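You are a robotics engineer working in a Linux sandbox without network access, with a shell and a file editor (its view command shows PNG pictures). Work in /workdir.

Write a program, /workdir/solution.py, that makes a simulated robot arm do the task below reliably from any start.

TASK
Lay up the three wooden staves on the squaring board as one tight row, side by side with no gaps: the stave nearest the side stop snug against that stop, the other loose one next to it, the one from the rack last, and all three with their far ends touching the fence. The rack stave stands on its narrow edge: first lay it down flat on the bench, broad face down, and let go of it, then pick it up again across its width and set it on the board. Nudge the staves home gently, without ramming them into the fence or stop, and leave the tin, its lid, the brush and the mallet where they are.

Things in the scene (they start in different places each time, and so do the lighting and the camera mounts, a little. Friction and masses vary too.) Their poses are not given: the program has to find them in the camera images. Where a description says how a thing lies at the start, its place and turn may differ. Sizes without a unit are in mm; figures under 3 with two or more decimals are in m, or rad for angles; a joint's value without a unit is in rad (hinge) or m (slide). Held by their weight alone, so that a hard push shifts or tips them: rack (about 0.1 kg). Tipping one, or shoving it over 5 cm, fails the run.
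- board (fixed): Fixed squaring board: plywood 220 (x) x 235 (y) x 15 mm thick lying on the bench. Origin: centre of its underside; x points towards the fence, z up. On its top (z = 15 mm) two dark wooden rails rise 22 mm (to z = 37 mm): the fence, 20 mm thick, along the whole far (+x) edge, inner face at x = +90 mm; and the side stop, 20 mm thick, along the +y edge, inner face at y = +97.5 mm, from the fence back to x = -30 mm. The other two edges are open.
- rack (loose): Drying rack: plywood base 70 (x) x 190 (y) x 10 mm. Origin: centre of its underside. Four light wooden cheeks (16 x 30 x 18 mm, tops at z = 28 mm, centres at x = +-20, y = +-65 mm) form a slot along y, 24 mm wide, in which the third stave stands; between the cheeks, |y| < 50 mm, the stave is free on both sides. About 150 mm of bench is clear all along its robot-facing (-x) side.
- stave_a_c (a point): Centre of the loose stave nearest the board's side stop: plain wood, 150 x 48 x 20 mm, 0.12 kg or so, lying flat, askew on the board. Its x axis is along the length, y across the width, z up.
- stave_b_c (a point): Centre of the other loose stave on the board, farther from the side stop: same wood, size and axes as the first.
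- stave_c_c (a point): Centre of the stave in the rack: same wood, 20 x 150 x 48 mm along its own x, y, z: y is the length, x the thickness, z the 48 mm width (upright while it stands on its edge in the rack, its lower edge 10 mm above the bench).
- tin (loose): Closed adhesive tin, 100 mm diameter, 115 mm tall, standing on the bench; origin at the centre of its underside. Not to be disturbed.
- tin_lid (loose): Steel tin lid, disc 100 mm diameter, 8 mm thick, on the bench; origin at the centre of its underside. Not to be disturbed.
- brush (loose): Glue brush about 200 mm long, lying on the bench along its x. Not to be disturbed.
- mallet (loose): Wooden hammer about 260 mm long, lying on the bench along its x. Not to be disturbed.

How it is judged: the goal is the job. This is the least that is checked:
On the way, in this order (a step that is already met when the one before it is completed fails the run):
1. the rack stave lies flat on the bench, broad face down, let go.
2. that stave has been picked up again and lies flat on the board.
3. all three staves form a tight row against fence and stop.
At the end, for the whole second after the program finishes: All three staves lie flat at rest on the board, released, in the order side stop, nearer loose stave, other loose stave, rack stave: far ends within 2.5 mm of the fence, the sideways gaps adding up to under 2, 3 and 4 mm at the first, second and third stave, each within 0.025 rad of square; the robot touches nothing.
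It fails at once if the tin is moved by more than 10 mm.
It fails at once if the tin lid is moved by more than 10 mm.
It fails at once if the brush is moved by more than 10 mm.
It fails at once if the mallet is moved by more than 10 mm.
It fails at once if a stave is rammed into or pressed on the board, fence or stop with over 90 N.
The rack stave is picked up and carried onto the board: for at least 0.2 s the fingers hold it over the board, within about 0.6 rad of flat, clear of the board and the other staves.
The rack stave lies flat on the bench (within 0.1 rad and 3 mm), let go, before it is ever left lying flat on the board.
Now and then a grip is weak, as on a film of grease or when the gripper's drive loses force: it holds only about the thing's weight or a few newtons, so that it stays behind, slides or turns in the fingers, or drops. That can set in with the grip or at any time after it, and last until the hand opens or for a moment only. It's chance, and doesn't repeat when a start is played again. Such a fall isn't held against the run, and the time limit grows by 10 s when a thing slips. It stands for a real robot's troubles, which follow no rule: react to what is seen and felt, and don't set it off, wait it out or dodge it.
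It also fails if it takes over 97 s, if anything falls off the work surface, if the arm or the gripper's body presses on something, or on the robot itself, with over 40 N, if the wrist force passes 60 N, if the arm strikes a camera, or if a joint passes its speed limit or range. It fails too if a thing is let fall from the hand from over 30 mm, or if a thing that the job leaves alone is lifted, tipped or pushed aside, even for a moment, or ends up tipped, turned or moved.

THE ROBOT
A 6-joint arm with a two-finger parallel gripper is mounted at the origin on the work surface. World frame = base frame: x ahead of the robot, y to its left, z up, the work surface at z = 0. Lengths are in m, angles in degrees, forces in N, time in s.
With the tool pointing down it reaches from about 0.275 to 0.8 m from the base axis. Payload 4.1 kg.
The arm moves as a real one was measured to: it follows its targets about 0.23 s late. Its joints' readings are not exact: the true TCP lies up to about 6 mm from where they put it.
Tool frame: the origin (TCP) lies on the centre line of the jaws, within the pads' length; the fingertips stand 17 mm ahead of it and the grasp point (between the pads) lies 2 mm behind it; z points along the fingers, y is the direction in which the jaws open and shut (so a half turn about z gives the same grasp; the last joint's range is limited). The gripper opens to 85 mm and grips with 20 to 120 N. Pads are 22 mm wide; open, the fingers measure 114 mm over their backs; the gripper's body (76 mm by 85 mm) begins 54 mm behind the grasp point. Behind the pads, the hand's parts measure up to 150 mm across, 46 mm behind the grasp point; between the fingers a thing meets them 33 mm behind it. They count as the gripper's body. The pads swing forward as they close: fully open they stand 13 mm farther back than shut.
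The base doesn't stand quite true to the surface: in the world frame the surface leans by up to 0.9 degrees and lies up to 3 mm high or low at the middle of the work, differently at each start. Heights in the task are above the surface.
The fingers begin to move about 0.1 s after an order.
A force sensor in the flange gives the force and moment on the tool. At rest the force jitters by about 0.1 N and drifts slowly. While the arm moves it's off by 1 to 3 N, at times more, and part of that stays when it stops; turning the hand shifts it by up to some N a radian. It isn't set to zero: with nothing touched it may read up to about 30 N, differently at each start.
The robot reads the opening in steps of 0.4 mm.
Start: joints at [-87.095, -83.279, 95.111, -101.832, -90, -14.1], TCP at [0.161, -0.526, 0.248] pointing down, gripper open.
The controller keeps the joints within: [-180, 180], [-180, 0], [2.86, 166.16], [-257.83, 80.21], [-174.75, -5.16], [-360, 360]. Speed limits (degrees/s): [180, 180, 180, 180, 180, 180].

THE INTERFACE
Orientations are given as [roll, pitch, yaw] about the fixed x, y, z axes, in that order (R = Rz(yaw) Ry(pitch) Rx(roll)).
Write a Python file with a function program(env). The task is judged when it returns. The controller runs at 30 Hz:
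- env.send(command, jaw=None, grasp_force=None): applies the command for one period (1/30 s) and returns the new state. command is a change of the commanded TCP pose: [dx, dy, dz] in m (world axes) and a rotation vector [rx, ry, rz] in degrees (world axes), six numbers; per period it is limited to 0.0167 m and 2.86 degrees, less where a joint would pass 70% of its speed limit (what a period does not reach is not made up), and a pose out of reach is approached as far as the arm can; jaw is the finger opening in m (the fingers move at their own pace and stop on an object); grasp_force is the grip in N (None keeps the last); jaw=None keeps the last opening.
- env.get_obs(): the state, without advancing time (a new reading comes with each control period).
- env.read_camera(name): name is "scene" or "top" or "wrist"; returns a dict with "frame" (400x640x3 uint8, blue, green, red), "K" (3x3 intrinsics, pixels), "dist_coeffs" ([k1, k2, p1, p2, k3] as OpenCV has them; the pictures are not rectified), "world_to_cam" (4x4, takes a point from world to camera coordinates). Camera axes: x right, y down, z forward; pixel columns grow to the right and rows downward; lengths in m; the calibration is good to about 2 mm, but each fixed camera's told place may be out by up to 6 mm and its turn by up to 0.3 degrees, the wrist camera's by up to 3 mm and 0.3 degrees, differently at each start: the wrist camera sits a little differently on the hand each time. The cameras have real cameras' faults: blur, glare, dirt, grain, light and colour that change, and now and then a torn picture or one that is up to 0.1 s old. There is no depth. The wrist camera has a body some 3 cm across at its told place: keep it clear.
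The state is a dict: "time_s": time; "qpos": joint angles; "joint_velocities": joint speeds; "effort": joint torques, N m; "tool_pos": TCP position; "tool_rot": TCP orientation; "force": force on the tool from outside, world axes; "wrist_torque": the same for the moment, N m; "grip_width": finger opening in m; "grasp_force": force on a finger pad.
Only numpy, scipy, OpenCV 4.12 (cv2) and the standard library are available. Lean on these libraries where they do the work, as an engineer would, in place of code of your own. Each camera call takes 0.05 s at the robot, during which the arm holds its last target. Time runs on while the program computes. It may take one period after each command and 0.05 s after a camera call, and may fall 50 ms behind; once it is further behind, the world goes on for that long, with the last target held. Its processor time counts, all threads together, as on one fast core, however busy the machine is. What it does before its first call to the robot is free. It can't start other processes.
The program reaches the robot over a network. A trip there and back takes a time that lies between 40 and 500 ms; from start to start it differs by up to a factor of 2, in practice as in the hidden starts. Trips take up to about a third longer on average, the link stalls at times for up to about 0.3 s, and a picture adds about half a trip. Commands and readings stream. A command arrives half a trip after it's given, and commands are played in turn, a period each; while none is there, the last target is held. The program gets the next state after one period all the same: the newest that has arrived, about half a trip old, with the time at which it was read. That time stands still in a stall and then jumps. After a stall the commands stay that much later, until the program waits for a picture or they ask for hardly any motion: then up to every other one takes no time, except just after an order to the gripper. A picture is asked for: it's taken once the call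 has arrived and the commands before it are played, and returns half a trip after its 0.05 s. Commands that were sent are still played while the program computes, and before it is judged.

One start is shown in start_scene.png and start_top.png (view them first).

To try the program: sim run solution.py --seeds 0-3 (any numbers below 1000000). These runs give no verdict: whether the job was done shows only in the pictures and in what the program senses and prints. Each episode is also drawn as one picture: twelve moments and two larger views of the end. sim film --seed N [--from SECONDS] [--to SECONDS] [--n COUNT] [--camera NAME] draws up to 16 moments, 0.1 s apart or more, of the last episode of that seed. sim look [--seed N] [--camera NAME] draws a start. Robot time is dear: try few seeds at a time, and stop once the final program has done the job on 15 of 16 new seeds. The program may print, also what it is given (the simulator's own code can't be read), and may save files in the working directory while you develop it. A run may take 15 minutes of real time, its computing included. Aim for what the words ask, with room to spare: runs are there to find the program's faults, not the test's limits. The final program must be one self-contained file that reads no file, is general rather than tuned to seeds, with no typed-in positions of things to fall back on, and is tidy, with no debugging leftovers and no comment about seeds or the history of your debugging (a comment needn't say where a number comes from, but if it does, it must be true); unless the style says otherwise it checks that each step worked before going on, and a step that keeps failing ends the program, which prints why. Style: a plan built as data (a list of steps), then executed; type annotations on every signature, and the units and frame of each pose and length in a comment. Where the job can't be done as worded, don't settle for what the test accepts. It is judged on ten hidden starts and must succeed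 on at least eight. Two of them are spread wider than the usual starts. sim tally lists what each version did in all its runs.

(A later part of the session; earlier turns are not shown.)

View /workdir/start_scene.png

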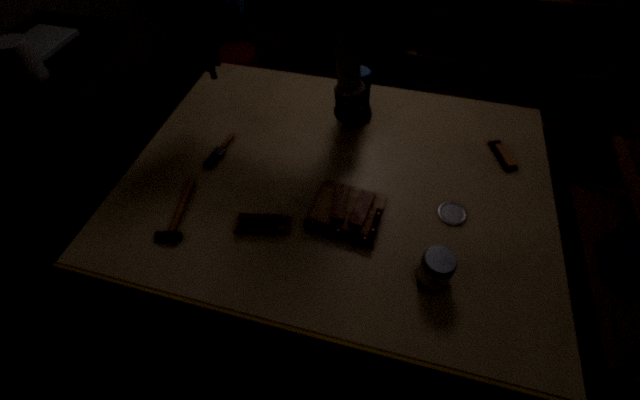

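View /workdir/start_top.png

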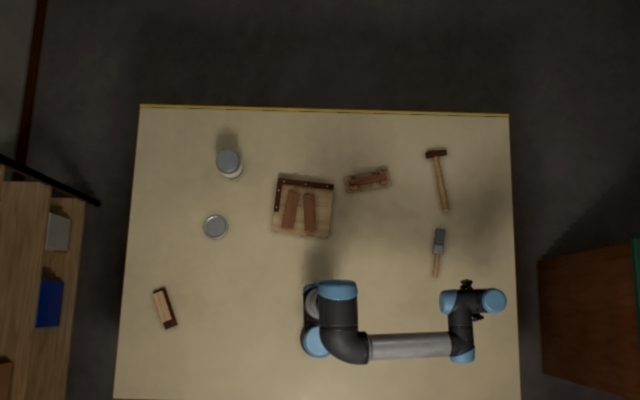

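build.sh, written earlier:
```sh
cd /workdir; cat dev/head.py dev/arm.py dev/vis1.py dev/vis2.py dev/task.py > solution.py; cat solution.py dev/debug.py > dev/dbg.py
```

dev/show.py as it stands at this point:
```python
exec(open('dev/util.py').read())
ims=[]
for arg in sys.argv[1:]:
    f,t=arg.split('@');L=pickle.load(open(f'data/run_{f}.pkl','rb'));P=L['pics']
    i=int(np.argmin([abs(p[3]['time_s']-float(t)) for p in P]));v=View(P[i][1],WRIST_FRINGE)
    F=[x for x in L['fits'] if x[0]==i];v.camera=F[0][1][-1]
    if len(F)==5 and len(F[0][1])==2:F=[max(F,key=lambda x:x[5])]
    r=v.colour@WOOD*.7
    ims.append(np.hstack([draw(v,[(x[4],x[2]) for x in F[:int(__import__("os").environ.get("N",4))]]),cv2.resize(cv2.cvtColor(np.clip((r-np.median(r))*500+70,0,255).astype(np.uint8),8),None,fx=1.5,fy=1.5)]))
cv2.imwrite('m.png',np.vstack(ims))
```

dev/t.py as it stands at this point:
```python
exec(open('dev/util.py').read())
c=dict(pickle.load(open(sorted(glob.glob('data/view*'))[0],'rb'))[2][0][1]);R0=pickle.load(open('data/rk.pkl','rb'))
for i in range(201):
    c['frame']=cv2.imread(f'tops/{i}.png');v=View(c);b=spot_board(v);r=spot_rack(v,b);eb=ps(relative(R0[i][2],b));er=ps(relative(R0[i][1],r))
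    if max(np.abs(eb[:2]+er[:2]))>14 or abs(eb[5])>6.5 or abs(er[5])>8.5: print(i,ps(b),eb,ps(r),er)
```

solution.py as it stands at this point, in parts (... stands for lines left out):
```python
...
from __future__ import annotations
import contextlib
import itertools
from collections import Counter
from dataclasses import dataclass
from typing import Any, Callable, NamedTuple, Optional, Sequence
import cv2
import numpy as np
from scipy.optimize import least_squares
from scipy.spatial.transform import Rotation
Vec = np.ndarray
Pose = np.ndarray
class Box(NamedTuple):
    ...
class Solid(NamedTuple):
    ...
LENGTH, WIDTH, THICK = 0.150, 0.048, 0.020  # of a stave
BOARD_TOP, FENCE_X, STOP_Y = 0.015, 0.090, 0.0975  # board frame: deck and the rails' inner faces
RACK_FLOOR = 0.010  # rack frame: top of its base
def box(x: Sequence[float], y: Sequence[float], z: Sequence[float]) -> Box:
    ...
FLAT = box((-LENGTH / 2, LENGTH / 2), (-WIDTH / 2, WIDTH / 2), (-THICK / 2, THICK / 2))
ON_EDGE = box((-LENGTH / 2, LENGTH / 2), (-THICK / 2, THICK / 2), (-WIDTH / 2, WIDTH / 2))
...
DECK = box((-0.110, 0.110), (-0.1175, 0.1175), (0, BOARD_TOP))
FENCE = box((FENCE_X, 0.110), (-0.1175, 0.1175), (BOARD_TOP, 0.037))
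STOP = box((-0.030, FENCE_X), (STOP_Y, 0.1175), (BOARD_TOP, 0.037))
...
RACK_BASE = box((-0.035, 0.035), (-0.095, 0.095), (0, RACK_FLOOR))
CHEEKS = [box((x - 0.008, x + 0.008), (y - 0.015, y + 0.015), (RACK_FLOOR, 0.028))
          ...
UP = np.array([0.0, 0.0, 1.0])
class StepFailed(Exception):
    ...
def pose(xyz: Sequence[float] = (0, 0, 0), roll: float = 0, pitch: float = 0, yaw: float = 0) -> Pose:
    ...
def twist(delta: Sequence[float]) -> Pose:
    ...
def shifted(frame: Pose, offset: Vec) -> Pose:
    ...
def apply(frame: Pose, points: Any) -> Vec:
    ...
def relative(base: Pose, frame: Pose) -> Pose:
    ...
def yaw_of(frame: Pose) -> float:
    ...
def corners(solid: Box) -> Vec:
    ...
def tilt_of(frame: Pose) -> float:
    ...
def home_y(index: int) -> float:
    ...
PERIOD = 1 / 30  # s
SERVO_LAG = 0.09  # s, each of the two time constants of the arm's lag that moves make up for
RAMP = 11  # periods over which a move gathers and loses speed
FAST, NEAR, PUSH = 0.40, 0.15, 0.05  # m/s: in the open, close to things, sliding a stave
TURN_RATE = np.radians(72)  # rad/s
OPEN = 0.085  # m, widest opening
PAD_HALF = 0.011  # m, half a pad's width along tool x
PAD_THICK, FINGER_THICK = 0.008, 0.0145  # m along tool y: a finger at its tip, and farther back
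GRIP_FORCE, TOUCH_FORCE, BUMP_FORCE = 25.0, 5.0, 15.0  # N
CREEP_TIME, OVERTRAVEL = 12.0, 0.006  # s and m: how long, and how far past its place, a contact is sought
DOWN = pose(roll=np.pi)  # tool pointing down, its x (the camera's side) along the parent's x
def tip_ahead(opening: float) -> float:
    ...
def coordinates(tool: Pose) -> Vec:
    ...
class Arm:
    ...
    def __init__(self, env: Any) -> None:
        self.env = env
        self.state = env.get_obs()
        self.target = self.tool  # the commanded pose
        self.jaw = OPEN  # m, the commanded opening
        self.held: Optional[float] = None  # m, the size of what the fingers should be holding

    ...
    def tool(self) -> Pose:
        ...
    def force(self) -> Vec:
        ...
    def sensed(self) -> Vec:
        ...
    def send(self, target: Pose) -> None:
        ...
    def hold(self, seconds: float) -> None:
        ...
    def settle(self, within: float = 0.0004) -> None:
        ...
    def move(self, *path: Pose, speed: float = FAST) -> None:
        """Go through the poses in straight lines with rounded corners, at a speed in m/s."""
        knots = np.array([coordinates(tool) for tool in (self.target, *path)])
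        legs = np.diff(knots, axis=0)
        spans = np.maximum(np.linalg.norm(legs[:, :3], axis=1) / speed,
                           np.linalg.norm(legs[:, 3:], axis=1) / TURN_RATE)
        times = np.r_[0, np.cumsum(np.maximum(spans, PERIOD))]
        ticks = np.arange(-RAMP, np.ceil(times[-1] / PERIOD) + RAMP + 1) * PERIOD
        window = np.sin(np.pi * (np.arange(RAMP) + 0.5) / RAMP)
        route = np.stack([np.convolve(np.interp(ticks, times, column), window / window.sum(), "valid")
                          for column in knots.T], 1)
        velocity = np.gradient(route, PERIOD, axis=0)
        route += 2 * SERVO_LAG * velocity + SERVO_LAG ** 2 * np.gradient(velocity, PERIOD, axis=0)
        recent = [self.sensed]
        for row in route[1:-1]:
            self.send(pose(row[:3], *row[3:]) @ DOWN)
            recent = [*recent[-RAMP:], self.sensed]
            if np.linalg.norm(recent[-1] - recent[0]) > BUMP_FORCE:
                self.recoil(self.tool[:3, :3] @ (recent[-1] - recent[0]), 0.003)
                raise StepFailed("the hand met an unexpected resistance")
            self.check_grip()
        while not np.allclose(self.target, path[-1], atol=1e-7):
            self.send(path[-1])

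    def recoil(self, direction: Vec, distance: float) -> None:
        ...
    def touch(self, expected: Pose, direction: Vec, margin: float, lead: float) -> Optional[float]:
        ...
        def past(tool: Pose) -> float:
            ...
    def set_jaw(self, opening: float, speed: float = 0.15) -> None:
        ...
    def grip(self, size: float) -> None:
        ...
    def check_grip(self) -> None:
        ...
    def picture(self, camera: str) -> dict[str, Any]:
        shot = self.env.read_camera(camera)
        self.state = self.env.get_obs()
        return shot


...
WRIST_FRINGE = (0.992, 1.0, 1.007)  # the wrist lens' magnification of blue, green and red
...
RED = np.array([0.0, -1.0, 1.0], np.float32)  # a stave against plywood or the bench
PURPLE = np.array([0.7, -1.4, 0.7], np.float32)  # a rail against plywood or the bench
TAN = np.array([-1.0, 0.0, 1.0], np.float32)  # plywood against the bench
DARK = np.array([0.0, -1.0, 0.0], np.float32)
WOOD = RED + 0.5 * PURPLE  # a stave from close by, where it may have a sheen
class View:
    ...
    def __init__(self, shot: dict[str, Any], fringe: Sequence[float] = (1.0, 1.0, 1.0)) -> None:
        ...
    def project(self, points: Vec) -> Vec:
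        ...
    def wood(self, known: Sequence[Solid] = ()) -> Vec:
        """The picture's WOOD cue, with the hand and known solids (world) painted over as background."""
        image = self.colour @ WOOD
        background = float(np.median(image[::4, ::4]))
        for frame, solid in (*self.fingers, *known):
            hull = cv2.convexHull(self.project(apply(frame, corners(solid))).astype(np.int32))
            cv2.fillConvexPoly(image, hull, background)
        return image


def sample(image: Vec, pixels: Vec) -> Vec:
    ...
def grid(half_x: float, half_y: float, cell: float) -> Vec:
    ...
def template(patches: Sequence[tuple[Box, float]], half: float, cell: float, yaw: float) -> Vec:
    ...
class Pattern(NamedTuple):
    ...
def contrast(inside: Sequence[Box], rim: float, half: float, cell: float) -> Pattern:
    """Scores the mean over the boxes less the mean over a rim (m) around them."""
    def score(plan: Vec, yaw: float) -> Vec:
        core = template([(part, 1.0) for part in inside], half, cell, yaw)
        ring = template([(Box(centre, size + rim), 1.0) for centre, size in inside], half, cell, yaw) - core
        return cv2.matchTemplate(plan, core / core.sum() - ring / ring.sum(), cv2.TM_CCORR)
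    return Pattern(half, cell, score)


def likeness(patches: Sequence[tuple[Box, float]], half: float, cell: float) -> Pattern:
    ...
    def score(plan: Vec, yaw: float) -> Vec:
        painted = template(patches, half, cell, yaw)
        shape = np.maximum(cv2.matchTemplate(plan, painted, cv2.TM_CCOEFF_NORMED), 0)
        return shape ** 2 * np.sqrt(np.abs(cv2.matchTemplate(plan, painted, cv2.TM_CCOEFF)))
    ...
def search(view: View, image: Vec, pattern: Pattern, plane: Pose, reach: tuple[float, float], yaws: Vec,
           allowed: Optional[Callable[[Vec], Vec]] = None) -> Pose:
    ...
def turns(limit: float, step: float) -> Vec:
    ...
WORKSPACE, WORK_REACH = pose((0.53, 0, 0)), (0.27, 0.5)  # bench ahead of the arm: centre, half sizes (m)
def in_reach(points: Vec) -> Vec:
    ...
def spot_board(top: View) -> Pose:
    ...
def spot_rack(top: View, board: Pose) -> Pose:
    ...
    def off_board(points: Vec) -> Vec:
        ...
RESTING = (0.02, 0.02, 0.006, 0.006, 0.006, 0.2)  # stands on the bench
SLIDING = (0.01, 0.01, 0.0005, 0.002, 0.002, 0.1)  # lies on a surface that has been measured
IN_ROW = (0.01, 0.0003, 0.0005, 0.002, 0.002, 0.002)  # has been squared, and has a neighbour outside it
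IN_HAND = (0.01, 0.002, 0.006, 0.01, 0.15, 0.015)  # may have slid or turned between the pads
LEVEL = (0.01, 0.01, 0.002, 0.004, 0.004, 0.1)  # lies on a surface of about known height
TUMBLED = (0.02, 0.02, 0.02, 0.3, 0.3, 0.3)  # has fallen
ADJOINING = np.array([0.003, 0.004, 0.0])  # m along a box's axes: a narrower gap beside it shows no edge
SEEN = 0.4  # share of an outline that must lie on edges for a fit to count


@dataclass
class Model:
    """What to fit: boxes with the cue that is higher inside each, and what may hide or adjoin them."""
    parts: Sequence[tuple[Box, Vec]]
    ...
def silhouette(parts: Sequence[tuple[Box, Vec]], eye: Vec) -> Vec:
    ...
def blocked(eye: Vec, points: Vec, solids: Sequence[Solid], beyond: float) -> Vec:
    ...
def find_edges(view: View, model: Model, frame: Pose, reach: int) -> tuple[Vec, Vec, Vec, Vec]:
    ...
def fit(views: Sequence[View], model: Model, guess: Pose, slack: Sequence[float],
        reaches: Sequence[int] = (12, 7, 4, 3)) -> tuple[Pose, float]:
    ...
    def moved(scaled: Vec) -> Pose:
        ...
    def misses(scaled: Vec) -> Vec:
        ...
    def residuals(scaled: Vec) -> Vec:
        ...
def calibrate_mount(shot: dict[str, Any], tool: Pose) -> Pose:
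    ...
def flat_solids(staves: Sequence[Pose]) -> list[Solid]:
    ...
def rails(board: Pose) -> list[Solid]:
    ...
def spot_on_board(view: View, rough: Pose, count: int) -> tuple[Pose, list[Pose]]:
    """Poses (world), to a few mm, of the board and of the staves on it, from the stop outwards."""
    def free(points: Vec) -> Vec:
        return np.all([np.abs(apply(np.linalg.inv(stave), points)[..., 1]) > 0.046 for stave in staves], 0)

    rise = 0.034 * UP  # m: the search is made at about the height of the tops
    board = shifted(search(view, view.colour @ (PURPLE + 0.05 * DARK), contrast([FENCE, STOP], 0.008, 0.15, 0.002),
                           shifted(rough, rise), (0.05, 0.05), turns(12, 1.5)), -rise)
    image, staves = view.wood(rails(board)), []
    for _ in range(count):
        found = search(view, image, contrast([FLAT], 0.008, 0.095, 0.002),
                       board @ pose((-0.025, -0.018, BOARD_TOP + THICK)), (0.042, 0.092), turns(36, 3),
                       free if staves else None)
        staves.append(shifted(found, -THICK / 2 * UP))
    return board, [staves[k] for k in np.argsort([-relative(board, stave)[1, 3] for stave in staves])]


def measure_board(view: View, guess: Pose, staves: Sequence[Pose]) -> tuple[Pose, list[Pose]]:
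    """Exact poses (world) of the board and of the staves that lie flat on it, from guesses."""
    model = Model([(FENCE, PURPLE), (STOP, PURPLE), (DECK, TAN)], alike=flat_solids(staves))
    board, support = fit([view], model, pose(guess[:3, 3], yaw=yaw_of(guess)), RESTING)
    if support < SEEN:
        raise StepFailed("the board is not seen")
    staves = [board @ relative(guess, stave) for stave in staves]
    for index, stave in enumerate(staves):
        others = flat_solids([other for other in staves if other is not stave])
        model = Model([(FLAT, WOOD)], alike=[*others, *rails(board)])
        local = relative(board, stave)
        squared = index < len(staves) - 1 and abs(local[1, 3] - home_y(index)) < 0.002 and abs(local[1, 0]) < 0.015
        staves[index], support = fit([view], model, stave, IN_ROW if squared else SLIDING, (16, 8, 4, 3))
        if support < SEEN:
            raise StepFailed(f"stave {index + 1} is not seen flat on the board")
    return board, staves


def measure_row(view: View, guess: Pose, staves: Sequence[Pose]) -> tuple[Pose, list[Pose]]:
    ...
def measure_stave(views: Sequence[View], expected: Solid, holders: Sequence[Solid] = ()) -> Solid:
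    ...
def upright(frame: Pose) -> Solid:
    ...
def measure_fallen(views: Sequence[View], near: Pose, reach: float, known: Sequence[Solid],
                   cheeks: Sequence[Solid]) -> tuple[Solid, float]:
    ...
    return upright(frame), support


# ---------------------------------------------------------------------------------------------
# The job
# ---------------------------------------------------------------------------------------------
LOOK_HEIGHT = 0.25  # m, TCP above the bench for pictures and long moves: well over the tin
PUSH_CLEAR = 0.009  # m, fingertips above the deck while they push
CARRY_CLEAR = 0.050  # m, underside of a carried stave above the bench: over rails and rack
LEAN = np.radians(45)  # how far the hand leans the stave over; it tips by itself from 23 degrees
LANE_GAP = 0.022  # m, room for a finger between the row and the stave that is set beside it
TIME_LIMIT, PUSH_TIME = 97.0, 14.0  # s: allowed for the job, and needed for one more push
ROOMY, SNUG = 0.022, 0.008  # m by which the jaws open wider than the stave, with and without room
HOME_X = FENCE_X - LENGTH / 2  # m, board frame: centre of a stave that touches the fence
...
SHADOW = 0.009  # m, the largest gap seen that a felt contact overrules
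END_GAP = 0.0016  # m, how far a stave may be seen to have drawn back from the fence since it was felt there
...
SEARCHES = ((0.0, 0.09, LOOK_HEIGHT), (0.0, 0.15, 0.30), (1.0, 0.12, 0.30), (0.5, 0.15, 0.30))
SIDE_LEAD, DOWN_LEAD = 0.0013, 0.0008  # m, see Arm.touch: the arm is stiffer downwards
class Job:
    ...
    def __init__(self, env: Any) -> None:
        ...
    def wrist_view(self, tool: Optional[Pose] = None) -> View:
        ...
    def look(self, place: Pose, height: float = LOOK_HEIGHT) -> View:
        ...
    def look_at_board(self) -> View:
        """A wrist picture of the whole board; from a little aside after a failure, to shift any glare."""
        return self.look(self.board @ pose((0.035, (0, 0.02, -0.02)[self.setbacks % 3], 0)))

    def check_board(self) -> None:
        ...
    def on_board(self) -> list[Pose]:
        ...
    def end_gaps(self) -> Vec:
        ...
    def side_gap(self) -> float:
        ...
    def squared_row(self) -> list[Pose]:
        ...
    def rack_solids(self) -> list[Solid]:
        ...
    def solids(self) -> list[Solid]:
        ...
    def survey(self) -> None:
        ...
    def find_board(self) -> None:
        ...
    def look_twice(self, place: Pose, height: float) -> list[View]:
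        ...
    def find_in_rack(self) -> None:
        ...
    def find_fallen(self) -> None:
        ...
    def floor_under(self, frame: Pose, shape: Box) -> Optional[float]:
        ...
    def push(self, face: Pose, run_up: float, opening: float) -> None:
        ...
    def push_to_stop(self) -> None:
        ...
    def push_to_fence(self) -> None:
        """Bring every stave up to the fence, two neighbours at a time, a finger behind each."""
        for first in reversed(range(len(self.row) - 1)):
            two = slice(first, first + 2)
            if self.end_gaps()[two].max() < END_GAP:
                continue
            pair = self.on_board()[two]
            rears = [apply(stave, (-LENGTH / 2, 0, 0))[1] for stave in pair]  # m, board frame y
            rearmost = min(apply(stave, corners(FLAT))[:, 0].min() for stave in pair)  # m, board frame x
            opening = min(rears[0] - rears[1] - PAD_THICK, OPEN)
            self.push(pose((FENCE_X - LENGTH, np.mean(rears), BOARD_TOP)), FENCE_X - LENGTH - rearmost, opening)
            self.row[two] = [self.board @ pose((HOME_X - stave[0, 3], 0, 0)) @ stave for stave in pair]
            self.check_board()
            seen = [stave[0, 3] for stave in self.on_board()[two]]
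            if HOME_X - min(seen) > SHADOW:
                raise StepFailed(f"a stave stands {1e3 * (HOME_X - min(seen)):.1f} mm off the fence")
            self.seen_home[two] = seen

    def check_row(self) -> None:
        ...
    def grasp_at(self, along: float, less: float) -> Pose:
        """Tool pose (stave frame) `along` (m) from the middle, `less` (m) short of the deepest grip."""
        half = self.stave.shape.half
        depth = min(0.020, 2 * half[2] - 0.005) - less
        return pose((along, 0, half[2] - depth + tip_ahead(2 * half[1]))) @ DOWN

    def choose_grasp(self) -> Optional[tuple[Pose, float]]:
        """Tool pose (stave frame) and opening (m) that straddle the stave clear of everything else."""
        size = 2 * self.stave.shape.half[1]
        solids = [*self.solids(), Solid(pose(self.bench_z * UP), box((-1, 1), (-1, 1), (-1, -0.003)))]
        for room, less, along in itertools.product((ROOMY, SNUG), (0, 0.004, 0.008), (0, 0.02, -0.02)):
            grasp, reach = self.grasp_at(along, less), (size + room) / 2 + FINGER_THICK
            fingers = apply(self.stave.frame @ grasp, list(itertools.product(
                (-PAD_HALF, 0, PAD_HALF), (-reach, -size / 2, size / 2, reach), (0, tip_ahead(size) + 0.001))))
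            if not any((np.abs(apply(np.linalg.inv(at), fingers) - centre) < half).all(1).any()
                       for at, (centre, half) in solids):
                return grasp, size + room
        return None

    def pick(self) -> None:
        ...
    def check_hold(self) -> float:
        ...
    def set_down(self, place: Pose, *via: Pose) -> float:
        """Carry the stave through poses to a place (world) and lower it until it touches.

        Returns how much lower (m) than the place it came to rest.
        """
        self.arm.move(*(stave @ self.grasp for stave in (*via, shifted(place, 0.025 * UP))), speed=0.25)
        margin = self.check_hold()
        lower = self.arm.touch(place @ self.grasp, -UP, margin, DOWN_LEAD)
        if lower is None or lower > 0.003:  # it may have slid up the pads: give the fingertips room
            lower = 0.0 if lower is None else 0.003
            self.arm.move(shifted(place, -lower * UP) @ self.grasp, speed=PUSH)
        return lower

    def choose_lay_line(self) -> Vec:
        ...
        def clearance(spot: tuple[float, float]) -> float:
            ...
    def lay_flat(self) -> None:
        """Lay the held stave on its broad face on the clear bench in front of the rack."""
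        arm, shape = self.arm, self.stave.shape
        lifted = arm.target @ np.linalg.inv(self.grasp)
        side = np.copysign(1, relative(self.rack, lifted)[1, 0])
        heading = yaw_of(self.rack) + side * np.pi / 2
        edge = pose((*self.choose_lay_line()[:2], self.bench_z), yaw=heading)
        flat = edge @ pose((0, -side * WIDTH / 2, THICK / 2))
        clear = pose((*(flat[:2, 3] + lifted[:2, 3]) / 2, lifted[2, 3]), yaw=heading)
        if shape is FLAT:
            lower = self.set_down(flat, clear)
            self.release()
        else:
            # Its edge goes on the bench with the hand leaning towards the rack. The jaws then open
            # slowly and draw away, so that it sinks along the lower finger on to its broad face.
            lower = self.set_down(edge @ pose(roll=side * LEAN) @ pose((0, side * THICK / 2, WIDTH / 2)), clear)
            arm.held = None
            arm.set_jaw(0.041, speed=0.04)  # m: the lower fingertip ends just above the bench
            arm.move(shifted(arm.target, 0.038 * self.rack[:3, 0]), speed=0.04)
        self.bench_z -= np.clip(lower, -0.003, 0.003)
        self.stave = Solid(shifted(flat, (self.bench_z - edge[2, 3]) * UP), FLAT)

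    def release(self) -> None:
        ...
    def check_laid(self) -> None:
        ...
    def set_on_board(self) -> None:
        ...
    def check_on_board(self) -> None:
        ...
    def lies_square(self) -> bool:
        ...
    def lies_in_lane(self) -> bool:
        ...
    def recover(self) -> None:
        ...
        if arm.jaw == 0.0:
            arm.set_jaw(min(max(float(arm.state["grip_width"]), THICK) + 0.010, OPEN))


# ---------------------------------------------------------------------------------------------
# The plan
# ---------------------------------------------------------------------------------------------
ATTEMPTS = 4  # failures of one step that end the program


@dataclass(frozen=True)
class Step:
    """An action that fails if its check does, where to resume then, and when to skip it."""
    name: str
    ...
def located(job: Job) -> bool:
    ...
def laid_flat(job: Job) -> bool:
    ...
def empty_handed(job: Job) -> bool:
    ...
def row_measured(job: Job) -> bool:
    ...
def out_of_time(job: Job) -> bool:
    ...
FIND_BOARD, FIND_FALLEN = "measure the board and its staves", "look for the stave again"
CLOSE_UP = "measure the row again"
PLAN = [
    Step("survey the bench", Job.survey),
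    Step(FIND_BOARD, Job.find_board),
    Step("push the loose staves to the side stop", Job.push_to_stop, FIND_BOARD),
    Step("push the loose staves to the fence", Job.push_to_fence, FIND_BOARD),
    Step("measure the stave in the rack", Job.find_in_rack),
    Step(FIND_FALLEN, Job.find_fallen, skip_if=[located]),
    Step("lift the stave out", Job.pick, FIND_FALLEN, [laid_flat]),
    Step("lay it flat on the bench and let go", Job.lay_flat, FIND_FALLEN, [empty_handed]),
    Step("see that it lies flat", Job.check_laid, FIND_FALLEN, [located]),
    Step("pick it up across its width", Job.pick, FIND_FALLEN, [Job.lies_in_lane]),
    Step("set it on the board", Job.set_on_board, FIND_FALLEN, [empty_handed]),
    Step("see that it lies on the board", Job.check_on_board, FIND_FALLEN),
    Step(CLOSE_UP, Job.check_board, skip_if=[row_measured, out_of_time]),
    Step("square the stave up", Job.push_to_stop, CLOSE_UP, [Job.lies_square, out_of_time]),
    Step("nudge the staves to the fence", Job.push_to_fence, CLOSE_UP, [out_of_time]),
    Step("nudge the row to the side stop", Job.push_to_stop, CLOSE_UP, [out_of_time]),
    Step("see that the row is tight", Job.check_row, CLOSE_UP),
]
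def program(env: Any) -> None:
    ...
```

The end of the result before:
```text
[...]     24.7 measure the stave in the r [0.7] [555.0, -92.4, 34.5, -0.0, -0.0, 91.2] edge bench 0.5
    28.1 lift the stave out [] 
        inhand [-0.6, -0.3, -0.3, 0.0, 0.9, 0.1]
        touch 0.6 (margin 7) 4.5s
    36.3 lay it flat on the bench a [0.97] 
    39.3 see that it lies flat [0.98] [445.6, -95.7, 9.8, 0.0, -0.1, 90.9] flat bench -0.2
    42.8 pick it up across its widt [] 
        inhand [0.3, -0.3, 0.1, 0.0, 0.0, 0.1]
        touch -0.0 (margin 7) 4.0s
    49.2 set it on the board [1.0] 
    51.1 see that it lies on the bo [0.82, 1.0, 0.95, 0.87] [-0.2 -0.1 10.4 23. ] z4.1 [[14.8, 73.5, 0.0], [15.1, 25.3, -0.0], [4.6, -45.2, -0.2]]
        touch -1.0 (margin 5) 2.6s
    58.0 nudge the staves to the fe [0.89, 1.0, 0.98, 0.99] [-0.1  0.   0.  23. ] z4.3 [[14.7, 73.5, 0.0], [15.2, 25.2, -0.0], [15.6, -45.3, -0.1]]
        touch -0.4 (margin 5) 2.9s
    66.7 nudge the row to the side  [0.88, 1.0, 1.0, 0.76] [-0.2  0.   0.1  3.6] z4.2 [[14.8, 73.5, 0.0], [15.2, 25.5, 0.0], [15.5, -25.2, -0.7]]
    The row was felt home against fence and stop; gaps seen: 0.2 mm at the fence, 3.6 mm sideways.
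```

```bash
cd /workdir; sim run solution.py --seeds 2000-2007 > log6.txt; grep -v -e drawn -e printed log6.txt | sed 's/(forces smoothed[^)]*)//'
```

```text
seed 2000: ran (74.02 s, 1.41 s of it while the program computed)
  peaks : {'wrist_N': 15.98, 'joint_speed': 0.53}
    The row was felt home against fence and stop; gaps seen: -0.4 mm at the fence, -0.4 mm sideways.
seed 2001: ran (82.93 s, 1.99 s of it while the program computed)
  peaks : {'wrist_N': 15.14, 'joint_speed': 0.51}
    46.4 s: could not pick it up across its width: the hand met an unexpected resistance.
    The row was felt home against fence and stop; gaps seen: 0.3 mm at the fence, -0.2 mm sideways.
seed 2002: ran (72.8 s, 1.38 s of it while the program computed)
  peaks : {'wrist_N': 15.68, 'joint_speed': 0.54}
    The row was felt home against fence and stop; gaps seen: 0.2 mm at the fence, 0.9 mm sideways.
seed 2003: ran (80.96 s, 1.93 s of it while the program computed)
  peaks : {'wrist_N': 14.38, 'joint_speed': 0.55}
    45.1 s: could not pick it up across its width: the stave slipped out of the fingers.
    The row was felt home against fence and stop; gaps seen: 0.1 mm at the fence, 0.5 mm sideways.
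seed 2004: ran (32.02 s, 2.62 s of it while the program computed)
  peaks : {'wrist_N': 7.43, 'joint_speed': 0.44}
    14.5 s: could not push the loose staves to the side stop: stave 1 is not seen flat on the board.
    24.8 s: could not push the loose staves to the side stop: stave 1 is not seen flat on the board.
    26.2 s: could not measure the board and its staves: stave 1 is not seen flat on the board.
    27.5 s: could not measure the board and its staves: stave 1 is not seen flat on the board.
    28.8 s: could not measure the board and its staves: stave 1 is not seen flat on the board.
    30.1 s: could not measure the board and its staves: stave 1 is not seen flat on the board.
    Giving up after 4 attempts.
seed 2005: ran (70.07 s, 1.34 s of it while the program computed)
  peaks : {'wrist_N': 16.04, 'joint_speed': 0.59}
    The row was felt home against fence and stop; gaps seen: 0.3 mm at the fence, 0.4 mm sideways.
seed 2006: ran (67.43 s, 1.4 s of it while the program computed)
  peaks : {'wrist_N': 16.57, 'joint_speed': 0.5}
    The row was felt home against fence and stop; gaps seen: 0.3 mm at the fence, 0.9 mm sideways.
seed 2007: ran (71.38 s, 1.38 s of it while the program computed)
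  peaks : {'wrist_N': 14.38, 'joint_speed': 0.52}
    The row was felt home against fence and stop; gaps seen: 0.2 mm at the fence, 0.2 mm sideways.
8 run
```

```bash
cd /workdir; sim film --seed 2001 --from 44.5 --to 47.5 --n 12 --camera wrist; sed 's/^ATTEMPTS = 4/ATTEMPTS = 1/' dev/dbg.py > dev/dbg1.py; sim run dev/dbg1.py --seeds 2001,2004 | cut -c1-170 | tee log4.txt; a=($(grep -o 'run_.*pkl' log4.txt | sed 's/run_//;s/.pkl//')); N=2 python3 dev/show.py ${a[1]}@3.5 ${a[1]}@14; python3 - ${a[0]} <<'E'
exec(open('dev/util.py').read())
np.set_printoptions(precision=1,suppress=True,linewidth=250)
g=np.array(pickle.load(open(f'data/run_{sys.argv[1]}.pkl','rb'))['log']);w=g[(g[:,0]>45)&(g[:,0]<47)][::2];print(np.c_[w[:,0],w[:,3]*1e3,w[:,6]*1e3,w[:,7:10]-w[0,7:10],w[:,10]*1e3,w[:,11]].T)
E
```

View /workdir/m.png

```text
picture: /workdir/pics/part_4_2001.png
seed 2001: ran (49.31 s, 0.98 s of it while the program computed)
  peaks (forces smoothed over 0.04 s; joint_speed as a share of its limit): {'wrist_N': 42.99, 'joint_speed': 0.51}
  printed:
    0.7 survey the bench [1.0] 
    3.6 measure the board and its  [0.8, 1.0, 0.96] [691.8, -133.6, 3.1, -0.2, -0.1, 11.7] [[-11.5, 58.8, -6.6], [-22.1, -66.3, -6.8]]
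        touch 1.6 (margin 5) 5.5s
    15.4 push the loose staves to t [0.79, 0.74, 1.0] [27.4 39.5 -0.8] z3.2 [[-12.4, 73.6, -0.0], [-24.5, 26.7, -0.3]]
        touch 0.6 (margin 5) 3.8s
    24.4 push the loose staves to t [0.79, 1.0, 1.0] [ 0.   0.  -0.3] z3.2 [[15.4, 73.6, -0.0], [15.0, 25.8, -0.0]]
    27.9 measure the stave in the r [0.71] [634.7, 242.2, 32.9, 0.1, -0.0, -86.8] edge bench -1.1
    31.5 lift the stave out [] 
        inhand [-5.1, 0.1, -1.5, -0.0, 0.6, 0.1]
        touch 1.6 (margin 7) 5.3s
    40.3 lay it flat on the bench a [1.0] 
    43.6 see that it lies flat [0.72] [526.2, 238.6, 7.3, -0.0, -0.2, -86.3] flat bench -2.7
    46.4 pick it up across its widt [] 
    46.4 s: could not pick it up across its width: the hand met an unexpected resistance.
        touch -2.5 (margin 0) 0.9s
    Giving up after 1 attempts.
    /workdir/data/run_0.69_-0.13.pkl
seed 2004: ran (16.64 s, 0.86 s of it while the program computed)
  peaks (forces smoothed over 0.04 s; joint_speed as a share of its limit): {'wrist_N': 7.64, 'joint_speed': 0.44}
  printed:
    0.7 survey the bench [1.0] 
    3.3 measure the board and its  [0.83, 0.69, 0.97] [631.6, -270.0, 4.6, -0.0, -0.1, 4.4] [[11.4, 53.4, -2.0], [-22.1, -58.2, 7.8]]
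        touch 0.8 (margin 5) 4.9s
    14.6 push the loose staves to t [0.78, 0.35, 0.76, 0.33] [ 3.6 37.1  0. ] z4.6 [[11.4, 73.5, 0.0], [-22.1, 25.5, 0.0]]
    14.6 s: could not push the loose staves to the side stop: stave 1 is not seen flat on the board.
    Giving up after 1 attempts.
    /workdir/data/run_0.63_-0.27.pkl
seed 2001 drawn, picture: /workdir/pics/film_65_2001.png
seed 2004 drawn, picture: /workdir/pics/film_65_2004.png
2 run
[[ 45.   45.1  45.2  45.2  45.3  45.4  45.4  45.5  45.6  45.6  45.7  45.8  45.8  45.9  45.9  46.   46.   46.1  46.2  46.3  46.4  46.4  46.5  46.5  46.6  46.7  46.8  46.8  46.9  47. ]
 [ 14.3  13.8  15.2  17.   17.5  17.   17.   17.   17.   17.   17.   17.   17.   17.   17.   17.   17.   17.8  14.2  14.2  14.2  14.2  14.2  14.2  14.2  14.2  14.2  14.2  14.2  14.2]
 [ 44.5  38.   31.5  26.2  21.6  18.6  17.4  17.1  17.1  17.1  17.1  17.   17.   17.   17.   17.   17.   17.2  17.2  17.2  17.2  17.2  17.1  16.9  16.9  16.8  16.8  16.8  16.8  16.8]
 [  0.    0.4   0.3  -0.   -0.9  -0.5  -0.2  -0.3  -0.5  -0.3  -0.2  -0.2  -0.4  -0.1  -0.5  -4.4  -4.4  -0.3  -0.4  -0.4  -0.4   0.   -3.8  -6.4  -8.5  -9.6 -10.2 -10.3 -10.4 -10.7]
 [  0.    0.6  -0.3  -0.4  -0.3   0.1   0.1   0.1  -0.    0.1  -0.1  -0.1   0.    0.   -0.1  -1.7  -1.7   0.    0.    0.1   0.    0.1  -0.8  -1.3  -1.6  -1.9  -2.1  -2.2  -2.1  -2.3]
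 [  0.   -0.1  -0.8  -1.2  -0.8  -1.2  -0.8  -0.6  -0.4  -0.7  -0.5  -0.6  -0.6  -0.5  -0.5  26.1  26.1   1.3   1.5   1.3   1.4  -0.1  12.2  23.7  30.7  34.4  37.2  38.5  39.5  39.9]
 [ 69.9  69.9  69.9  69.9  69.9  69.9  69.9  69.9  69.9  69.5  62.4  52.9  52.1  52.1  52.1  47.4  47.4  47.4  47.4  47.4  47.4  47.4  47.4  47.4  47.4  47.4  47.4  47.4  47.4  47.4]
 [  0.    0.    0.    0.    0.    0.    0.    0.    0.    0.    0.    0.    0.    0.    0.   21.2  21.2  28.2  28.2  28.2  28.2  28.1  29.4  30.7  31.6  32.   32.4  32.5  32.6  32.6]]
```

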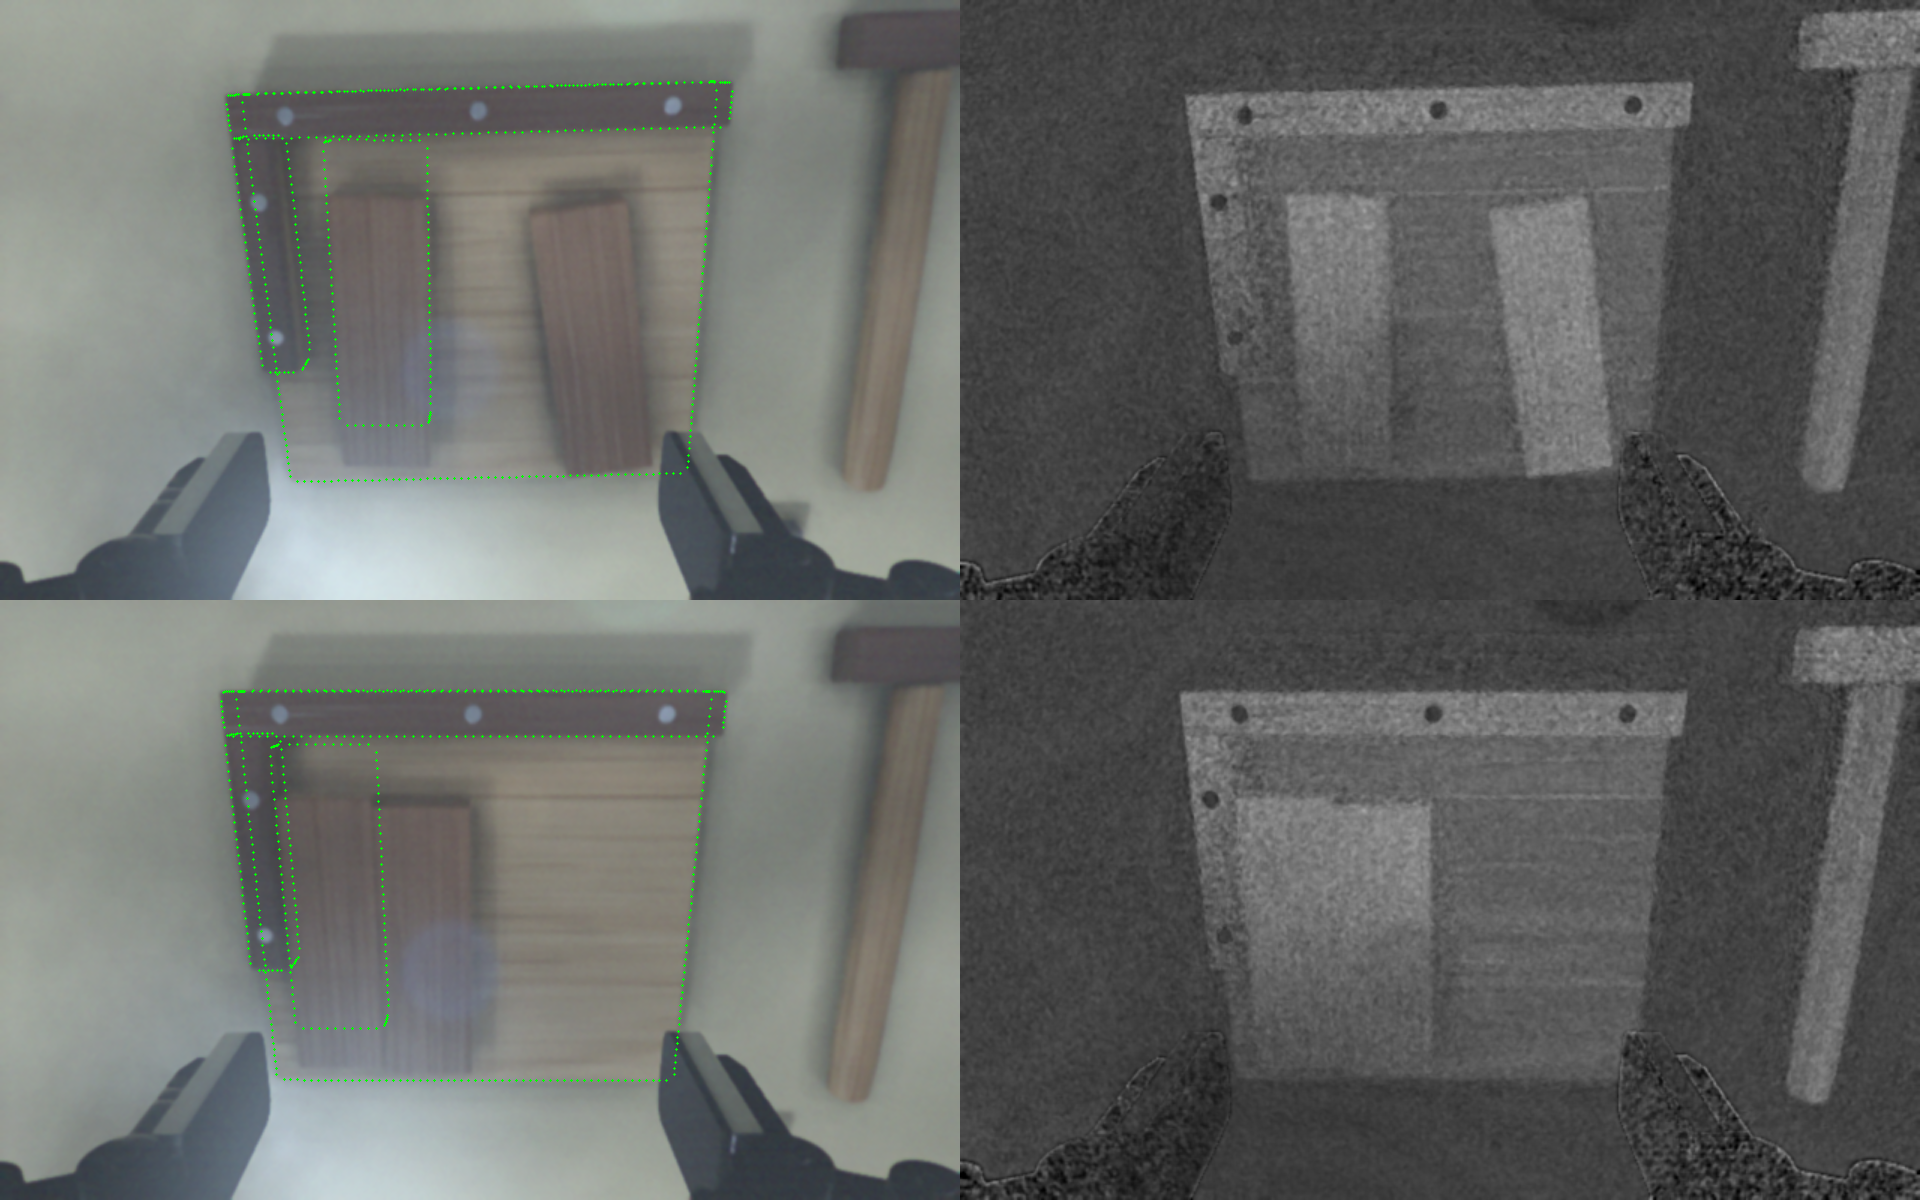

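```bash
cd /workdir; python3 - <<'E'
exec(open('dev/ed.py').read())
rep(A,("        self.jaw = OPEN  # m","        self.unloaded = self.sensed  # N, tool axes: the force reading with nothing touched\n        self.jaw = OPEN  # m"),
('''            if np.linalg.norm(recent[-1] - recent[0]) > BUMP_FORCE:
                self.recoil(self.tool[:3, :3] @ (recent[-1] - recent[0]), 0.003)
''','''            before, now = recent[0] - self.unloaded, recent[-1] - self.unloaded
            if np.linalg.norm(now - before) > BUMP_FORCE and np.linalg.norm(now) > np.linalg.norm(before):
                self.recoil(self.tool[:3, :3] @ now, 0.003)
'''),
('''        shot = self.env.read_camera(camera)
        self.state = self.env.get_obs()
''','''        """Take a picture. The hand touches nothing then, so the force sensor's zero is noted too."""
        shot = self.env.read_camera(camera)
        self.state = self.env.get_obs()
        self.unloaded = self.sensed
'''))
between(V1,"    def wood(","        for frame, solid in",'''    def wood(self, known: Sequence[Solid] = (), ground: Optional[Vec] = None) -> Vec:
        """The picture's WOOD cue, with the hand and known solids (world) painted over as background.

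        The background is that at a grid of `ground` points (m, world), or else that of the whole picture.
        """
        image = self.colour @ WOOD
        seen = image[::4, ::4] if ground is None else sample(image, self.project(ground))
        background = float(np.percentile(seen, 35))
''')
between(V1,'    """Scores the mean over the boxes',"    return Pattern(half, cell, score)",'''    """Scores the mean over a rim (m) just inside the boxes' outline less that over a rim just outside."""
    def score(plan: Vec, yaw: float) -> Vec:
        core, body, grown = (template([(Box(centre, size + more), 1.0) for centre, size in inside], half, cell, yaw)
                             for more in (-rim, 0.0, rim))
        inner, outer = body - core, grown - body
        return cv2.matchTemplate(plan, inner / inner.sum() - outer / outer.sum(), cv2.TM_CCORR)
''')
rep(V,("image, staves = view.wood(rails(board)), []","image, staves = view.wood(rails(board), apply(board @ pose(BOARD_TOP * UP), grid(0.09, 0.1, 0.005))), []"),
('''        staves[index], support = fit([view], model, stave, IN_ROW if squared else SLIDING, (16, 8, 4, 3))
        if support < SEEN:
''','''        seen, support = fit([view], model, stave, IN_ROW if squared else SLIDING, (16, 8, 4, 3))
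        if support >= (CLEARLY_SEEN if squared else SEEN):
            staves[index] = seen
        elif not squared:  # a squared one shows little but its rear end, and is hemmed in
'''),
("SEEN = 0.4  # share of an outline that must lie on edges for a fit to count","SEEN, CLEARLY_SEEN = 0.4, 0.6  # share of a long, and of a short, outline that must lie on edges for a fit to count"))
rep(T,("PUSH_CLEAR = 0.009","PUSH_CLEAR = 0.010"),
("depth = min(0.020, 2 * half[2] - 0.005) - less","depth = min(0.018, 2 * half[2] - 0.0075) - less  # m, fingertips below its top"),
("(0, 0.004, 0.008), (0, 0.02","(0, 0.003, 0.006), (0, 0.02"),
("arm.set_jaw(0.041,","arm.set_jaw(0.040,"),
("lower > 0.003:  # it may","lower > 0.003:  # it may"),
('''        return self.look(self.board @ pose((0.035, (0, 0.02, -0.02)[self.setbacks % 3], 0)))''',
'''        aside, higher = ((0, 0), (0.06, 0.03), (-0.06, 0.03))[self.setbacks % 3]  # m, board frame y and z
        return self.look(self.board @ pose((0.035, aside, 0)), LOOK_HEIGHT + higher)'''),
("            opening = min(rears","            if len(self.row) == 2:  # the loose ones may reach to the deck's edge: come down behind that\n                rearmost = min(rearmost, -DECK.half[0])\n            opening = min(rears"))
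E
sh dev/build.sh; python3 -m pyflakes solution.py; awk 'length>120' solution.py; cat > dev/spot.py <<'E'
exec(open('dev/util.py').read())
for f in sorted(glob.glob('data/run*')):
    L=pickle.load(open(f,'rb'))
    for i,p in enumerate(L['pics']):
        F=[x for x in L['fits'] if x[0]==i]
        if not F: continue
        v=View(p[1],WRIST_FRINGE);v.camera=F[0][1][-1]
        t=p[2];v.fingers=[Solid(t,box(x,s*np.array(y),z)) for s in(-1,1) for x,y,z in(((-.013,.013),(.041,.058),(-.04,.007)),((-.02,.022),(.042,.085),(-.07,-.025)))]
        if len(F[0][2])==3:
          B=F[0][4];n=2 if p[3]['time_s']<40 else 3
          try: g=spot_on_board(v,B@pose((.015,-.02,0),yaw=.05),n);b,S=measure_board(v,*g);print(f[9:-4],round(p[3]['time_s']),ps(relative(b,g[0]))[:2],[ps(relative(b,s))[:2]+ps(relative(b,s))[5:] for s in S])
          except StepFailed as e: print(f,round(p[3]['time_s']),e)
        elif len(F[0][1])==2 and len(F)==1:
          v0=View(L['pics'][i-1][1],WRIST_FRINGE);v0.camera=F[0][1][0];s=F[0][4];sh=F[0][2][0][0];sh=FLAT if sh.half[1]>.02 else ON_EDGE
          r=measure_stave([v0,v],Solid(pose(s[:3,3]+[.01,-.015,0],yaw=yaw_of(s)+.1),sh));print('    stave',ps(relative(s,r.frame)))
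for f in sorted(glob.glob('data/view*')):
    b,r,pics=pickle.load(open(f,'rb'));v=View(pics[2][1],WRIST_FRINGE);v.camera=pics[2][2]@calibrate_mount(pics[1][1],pics[1][2]);B,S=measure_board(v,*spot_on_board(v,b,2));print(f,ps(B),[ps(relative(B,s))[:2]+ps(relative(B,s))[5:] for s in S])
E
python3 dev/spot.py
```

```text
0.45_-0.19 3 [-0.1, 1.3] [[-8.1, 53.2, 5.2], [-18.3, -36.1, 8.1]]
0.45_-0.19 14 [-0.1, 1.3] [[-7.8, 74.1, 0.2], [-15.1, 25.7, -0.0]]
0.45_-0.19 22 [-0.1, 1.3] [[14.8, 72.8, -0.8], [14.7, 25.5, -0.2]]
    stave [0.2, 0.0, 0.4, 0.0, 0.0, -0.0]
    stave [-0.0, -0.0, -0.0, -0.0, -0.0, -0.0]
data/run_0.45_-0.19.pkl 61 stave 3 is not seen flat on the board
data/run_0.45_-0.19.pkl 69 stave 3 is not seen flat on the board
data/run_0.45_-0.19.pkl 78 stave 3 is not seen flat on the board
0.49_0.31 4 [-0.1, 1.3] [[-16.1, 56.9, 2.9], [-15.0, -43.6, -14.7]]
0.49_0.31 14 [-0.1, 1.3] [[-15.9, 73.2, -0.2], [-22.4, 22.8, -2.7]]
0.49_0.31 22 [-0.1, 1.3] [[14.6, 72.4, -0.9], [15.0, 19.8, -0.2]]
    stave [0.1, -0.0, 0.1, -0.0, 0.0, 0.0]
    stave [-0.0, 0.0, -0.0, 0.0, -0.0, -0.0]
0.49_0.31 51 [-0.1, 1.3] [[14.8, 72.0, -0.0], [15.2, 24.2, -0.0], [4.6, -45.2, -0.2]]
0.49_0.31 58 [-0.1, 1.3] [[14.7, 72.8, -0.5], [15.2, 24.2, -0.0], [15.6, -45.3, -0.1]]
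0.49_0.31 67 [-0.1, 1.3] [[14.8, 72.1, -1.1], [15.0, 22.0, 0.0], [15.5, -25.2, -0.7]]
0.56_-0.10 3 [-0.1, 1.3] [[-20.5, 56.3, 5.2], [-16.8, -27.7, 8.8]]
0.56_-0.10 14 [-0.1, 1.3] [[-19.6, 73.4, -0.7], [-12.5, 25.9, -0.1]]
0.56_-0.10 22 [-0.1, 1.3] [[15.4, 72.1, -0.0], [15.5, 25.7, -0.1]]
    stave [0.3, 0.0, 0.2, 0.0, 0.0, -0.0]
    stave [-0.0, 0.0, -0.0, -0.0, 0.0, -0.0]
0.56_-0.10 53 [-0.1, 1.3] [[15.4, 72.1, -0.0], [14.9, 24.0, 0.0], [3.9, -45.6, -0.1]]
0.56_-0.10 60 [-0.1, 1.3] [[15.5, 72.1, -0.0], [14.9, 24.0, 0.0], [15.6, -45.5, -0.2]]
data/run_0.56_-0.10.pkl 70 stave 3 is not seen flat on the board
0.58_0.28 4 [-0.1, 1.3] [[-16.6, 54.3, 6.7], [-12.0, -57.8, 1.7]]
0.58_0.28 15 [-0.1, 1.3] [[-15.9, 73.7, -0.2], [-11.6, 25.9, 0.0]]
0.58_0.28 23 [-0.1, 1.3] [[15.4, 73.2, -0.8], [15.3, 25.7, -0.4]]
    stave [0.0, 0.0, 0.1, 0.0, 0.0, 0.0]
    stave [-0.0, 0.0, -0.0, 0.0, 0.0, 0.0]
0.58_0.28 56 [-0.1, 1.3] [[15.4, 72.1, -0.0], [14.9, 24.0, -0.0], [5.8, -45.0, 0.0]]
0.58_0.28 63 [-0.1, 1.3] [[15.3, 72.1, -0.0], [14.9, 24.0, 0.0], [14.9, -44.9, 0.3]]
data/run_0.58_0.28.pkl 73 stave 3 is not seen flat on the board
0.63_-0.27 3 [-0.1, 1.3] [[-16.1, 54.4, -2.1], [-22.1, -58.2, 7.8]]
data/run_0.63_-0.27.pkl 15 stave 1 is not seen flat on the board
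0.69_-0.13 4 [-0.1, 1.3] [[-11.5, 58.8, -6.6], [-22.1, -66.3, -6.8]]
0.69_-0.13 15 [-0.1, 1.2] [[-12.4, 73.8, -0.2], [-24.5, 26.7, -0.3]]
0.69_-0.13 24 [-0.1, 1.3] [[15.4, 72.3, -1.6], [15.0, 25.8, -0.0]]
    stave [0.0, -0.0, -0.0, -0.0, 0.0, -0.0]
    stave [-0.0, -0.0, -0.0, 0.0, 0.0, -0.0]
data/view_0.43_0.10.pkl [448.4, 96.0, -1.2, -0.1, -0.2, -11.7] [[-12.4, 51.9, 2.8], [-10.9, -47.6, -13.6]]
data/view_0.52_-0.30.pkl [524.5, -309.8, 1.7, -0.0, -0.0, 11.6] [[-7.7, 56.2, 7.9], [-13.0, -78.4, -2.4]]
data/view_0.53_0.19.pkl [529.4, 191.1, 2.6, 0.0, -0.1, 7.4] [[-14.4, 51.0, -4.9], [-18.8, -33.9, -4.9]]
data/view_0.58_0.15.pkl [592.8, 155.2, 1.5, -0.1, -0.2, 3.4] [[-10.4, 57.3, 5.1], [-15.7, -57.3, 0.6]]
data/view_0.62_0.10.pkl [641.8, 103.1, 3.8, -0.1, -0.0, -5.6] [[-18.1, 56.0, 8.2], [-8.8, -40.0, 14.2]]
```

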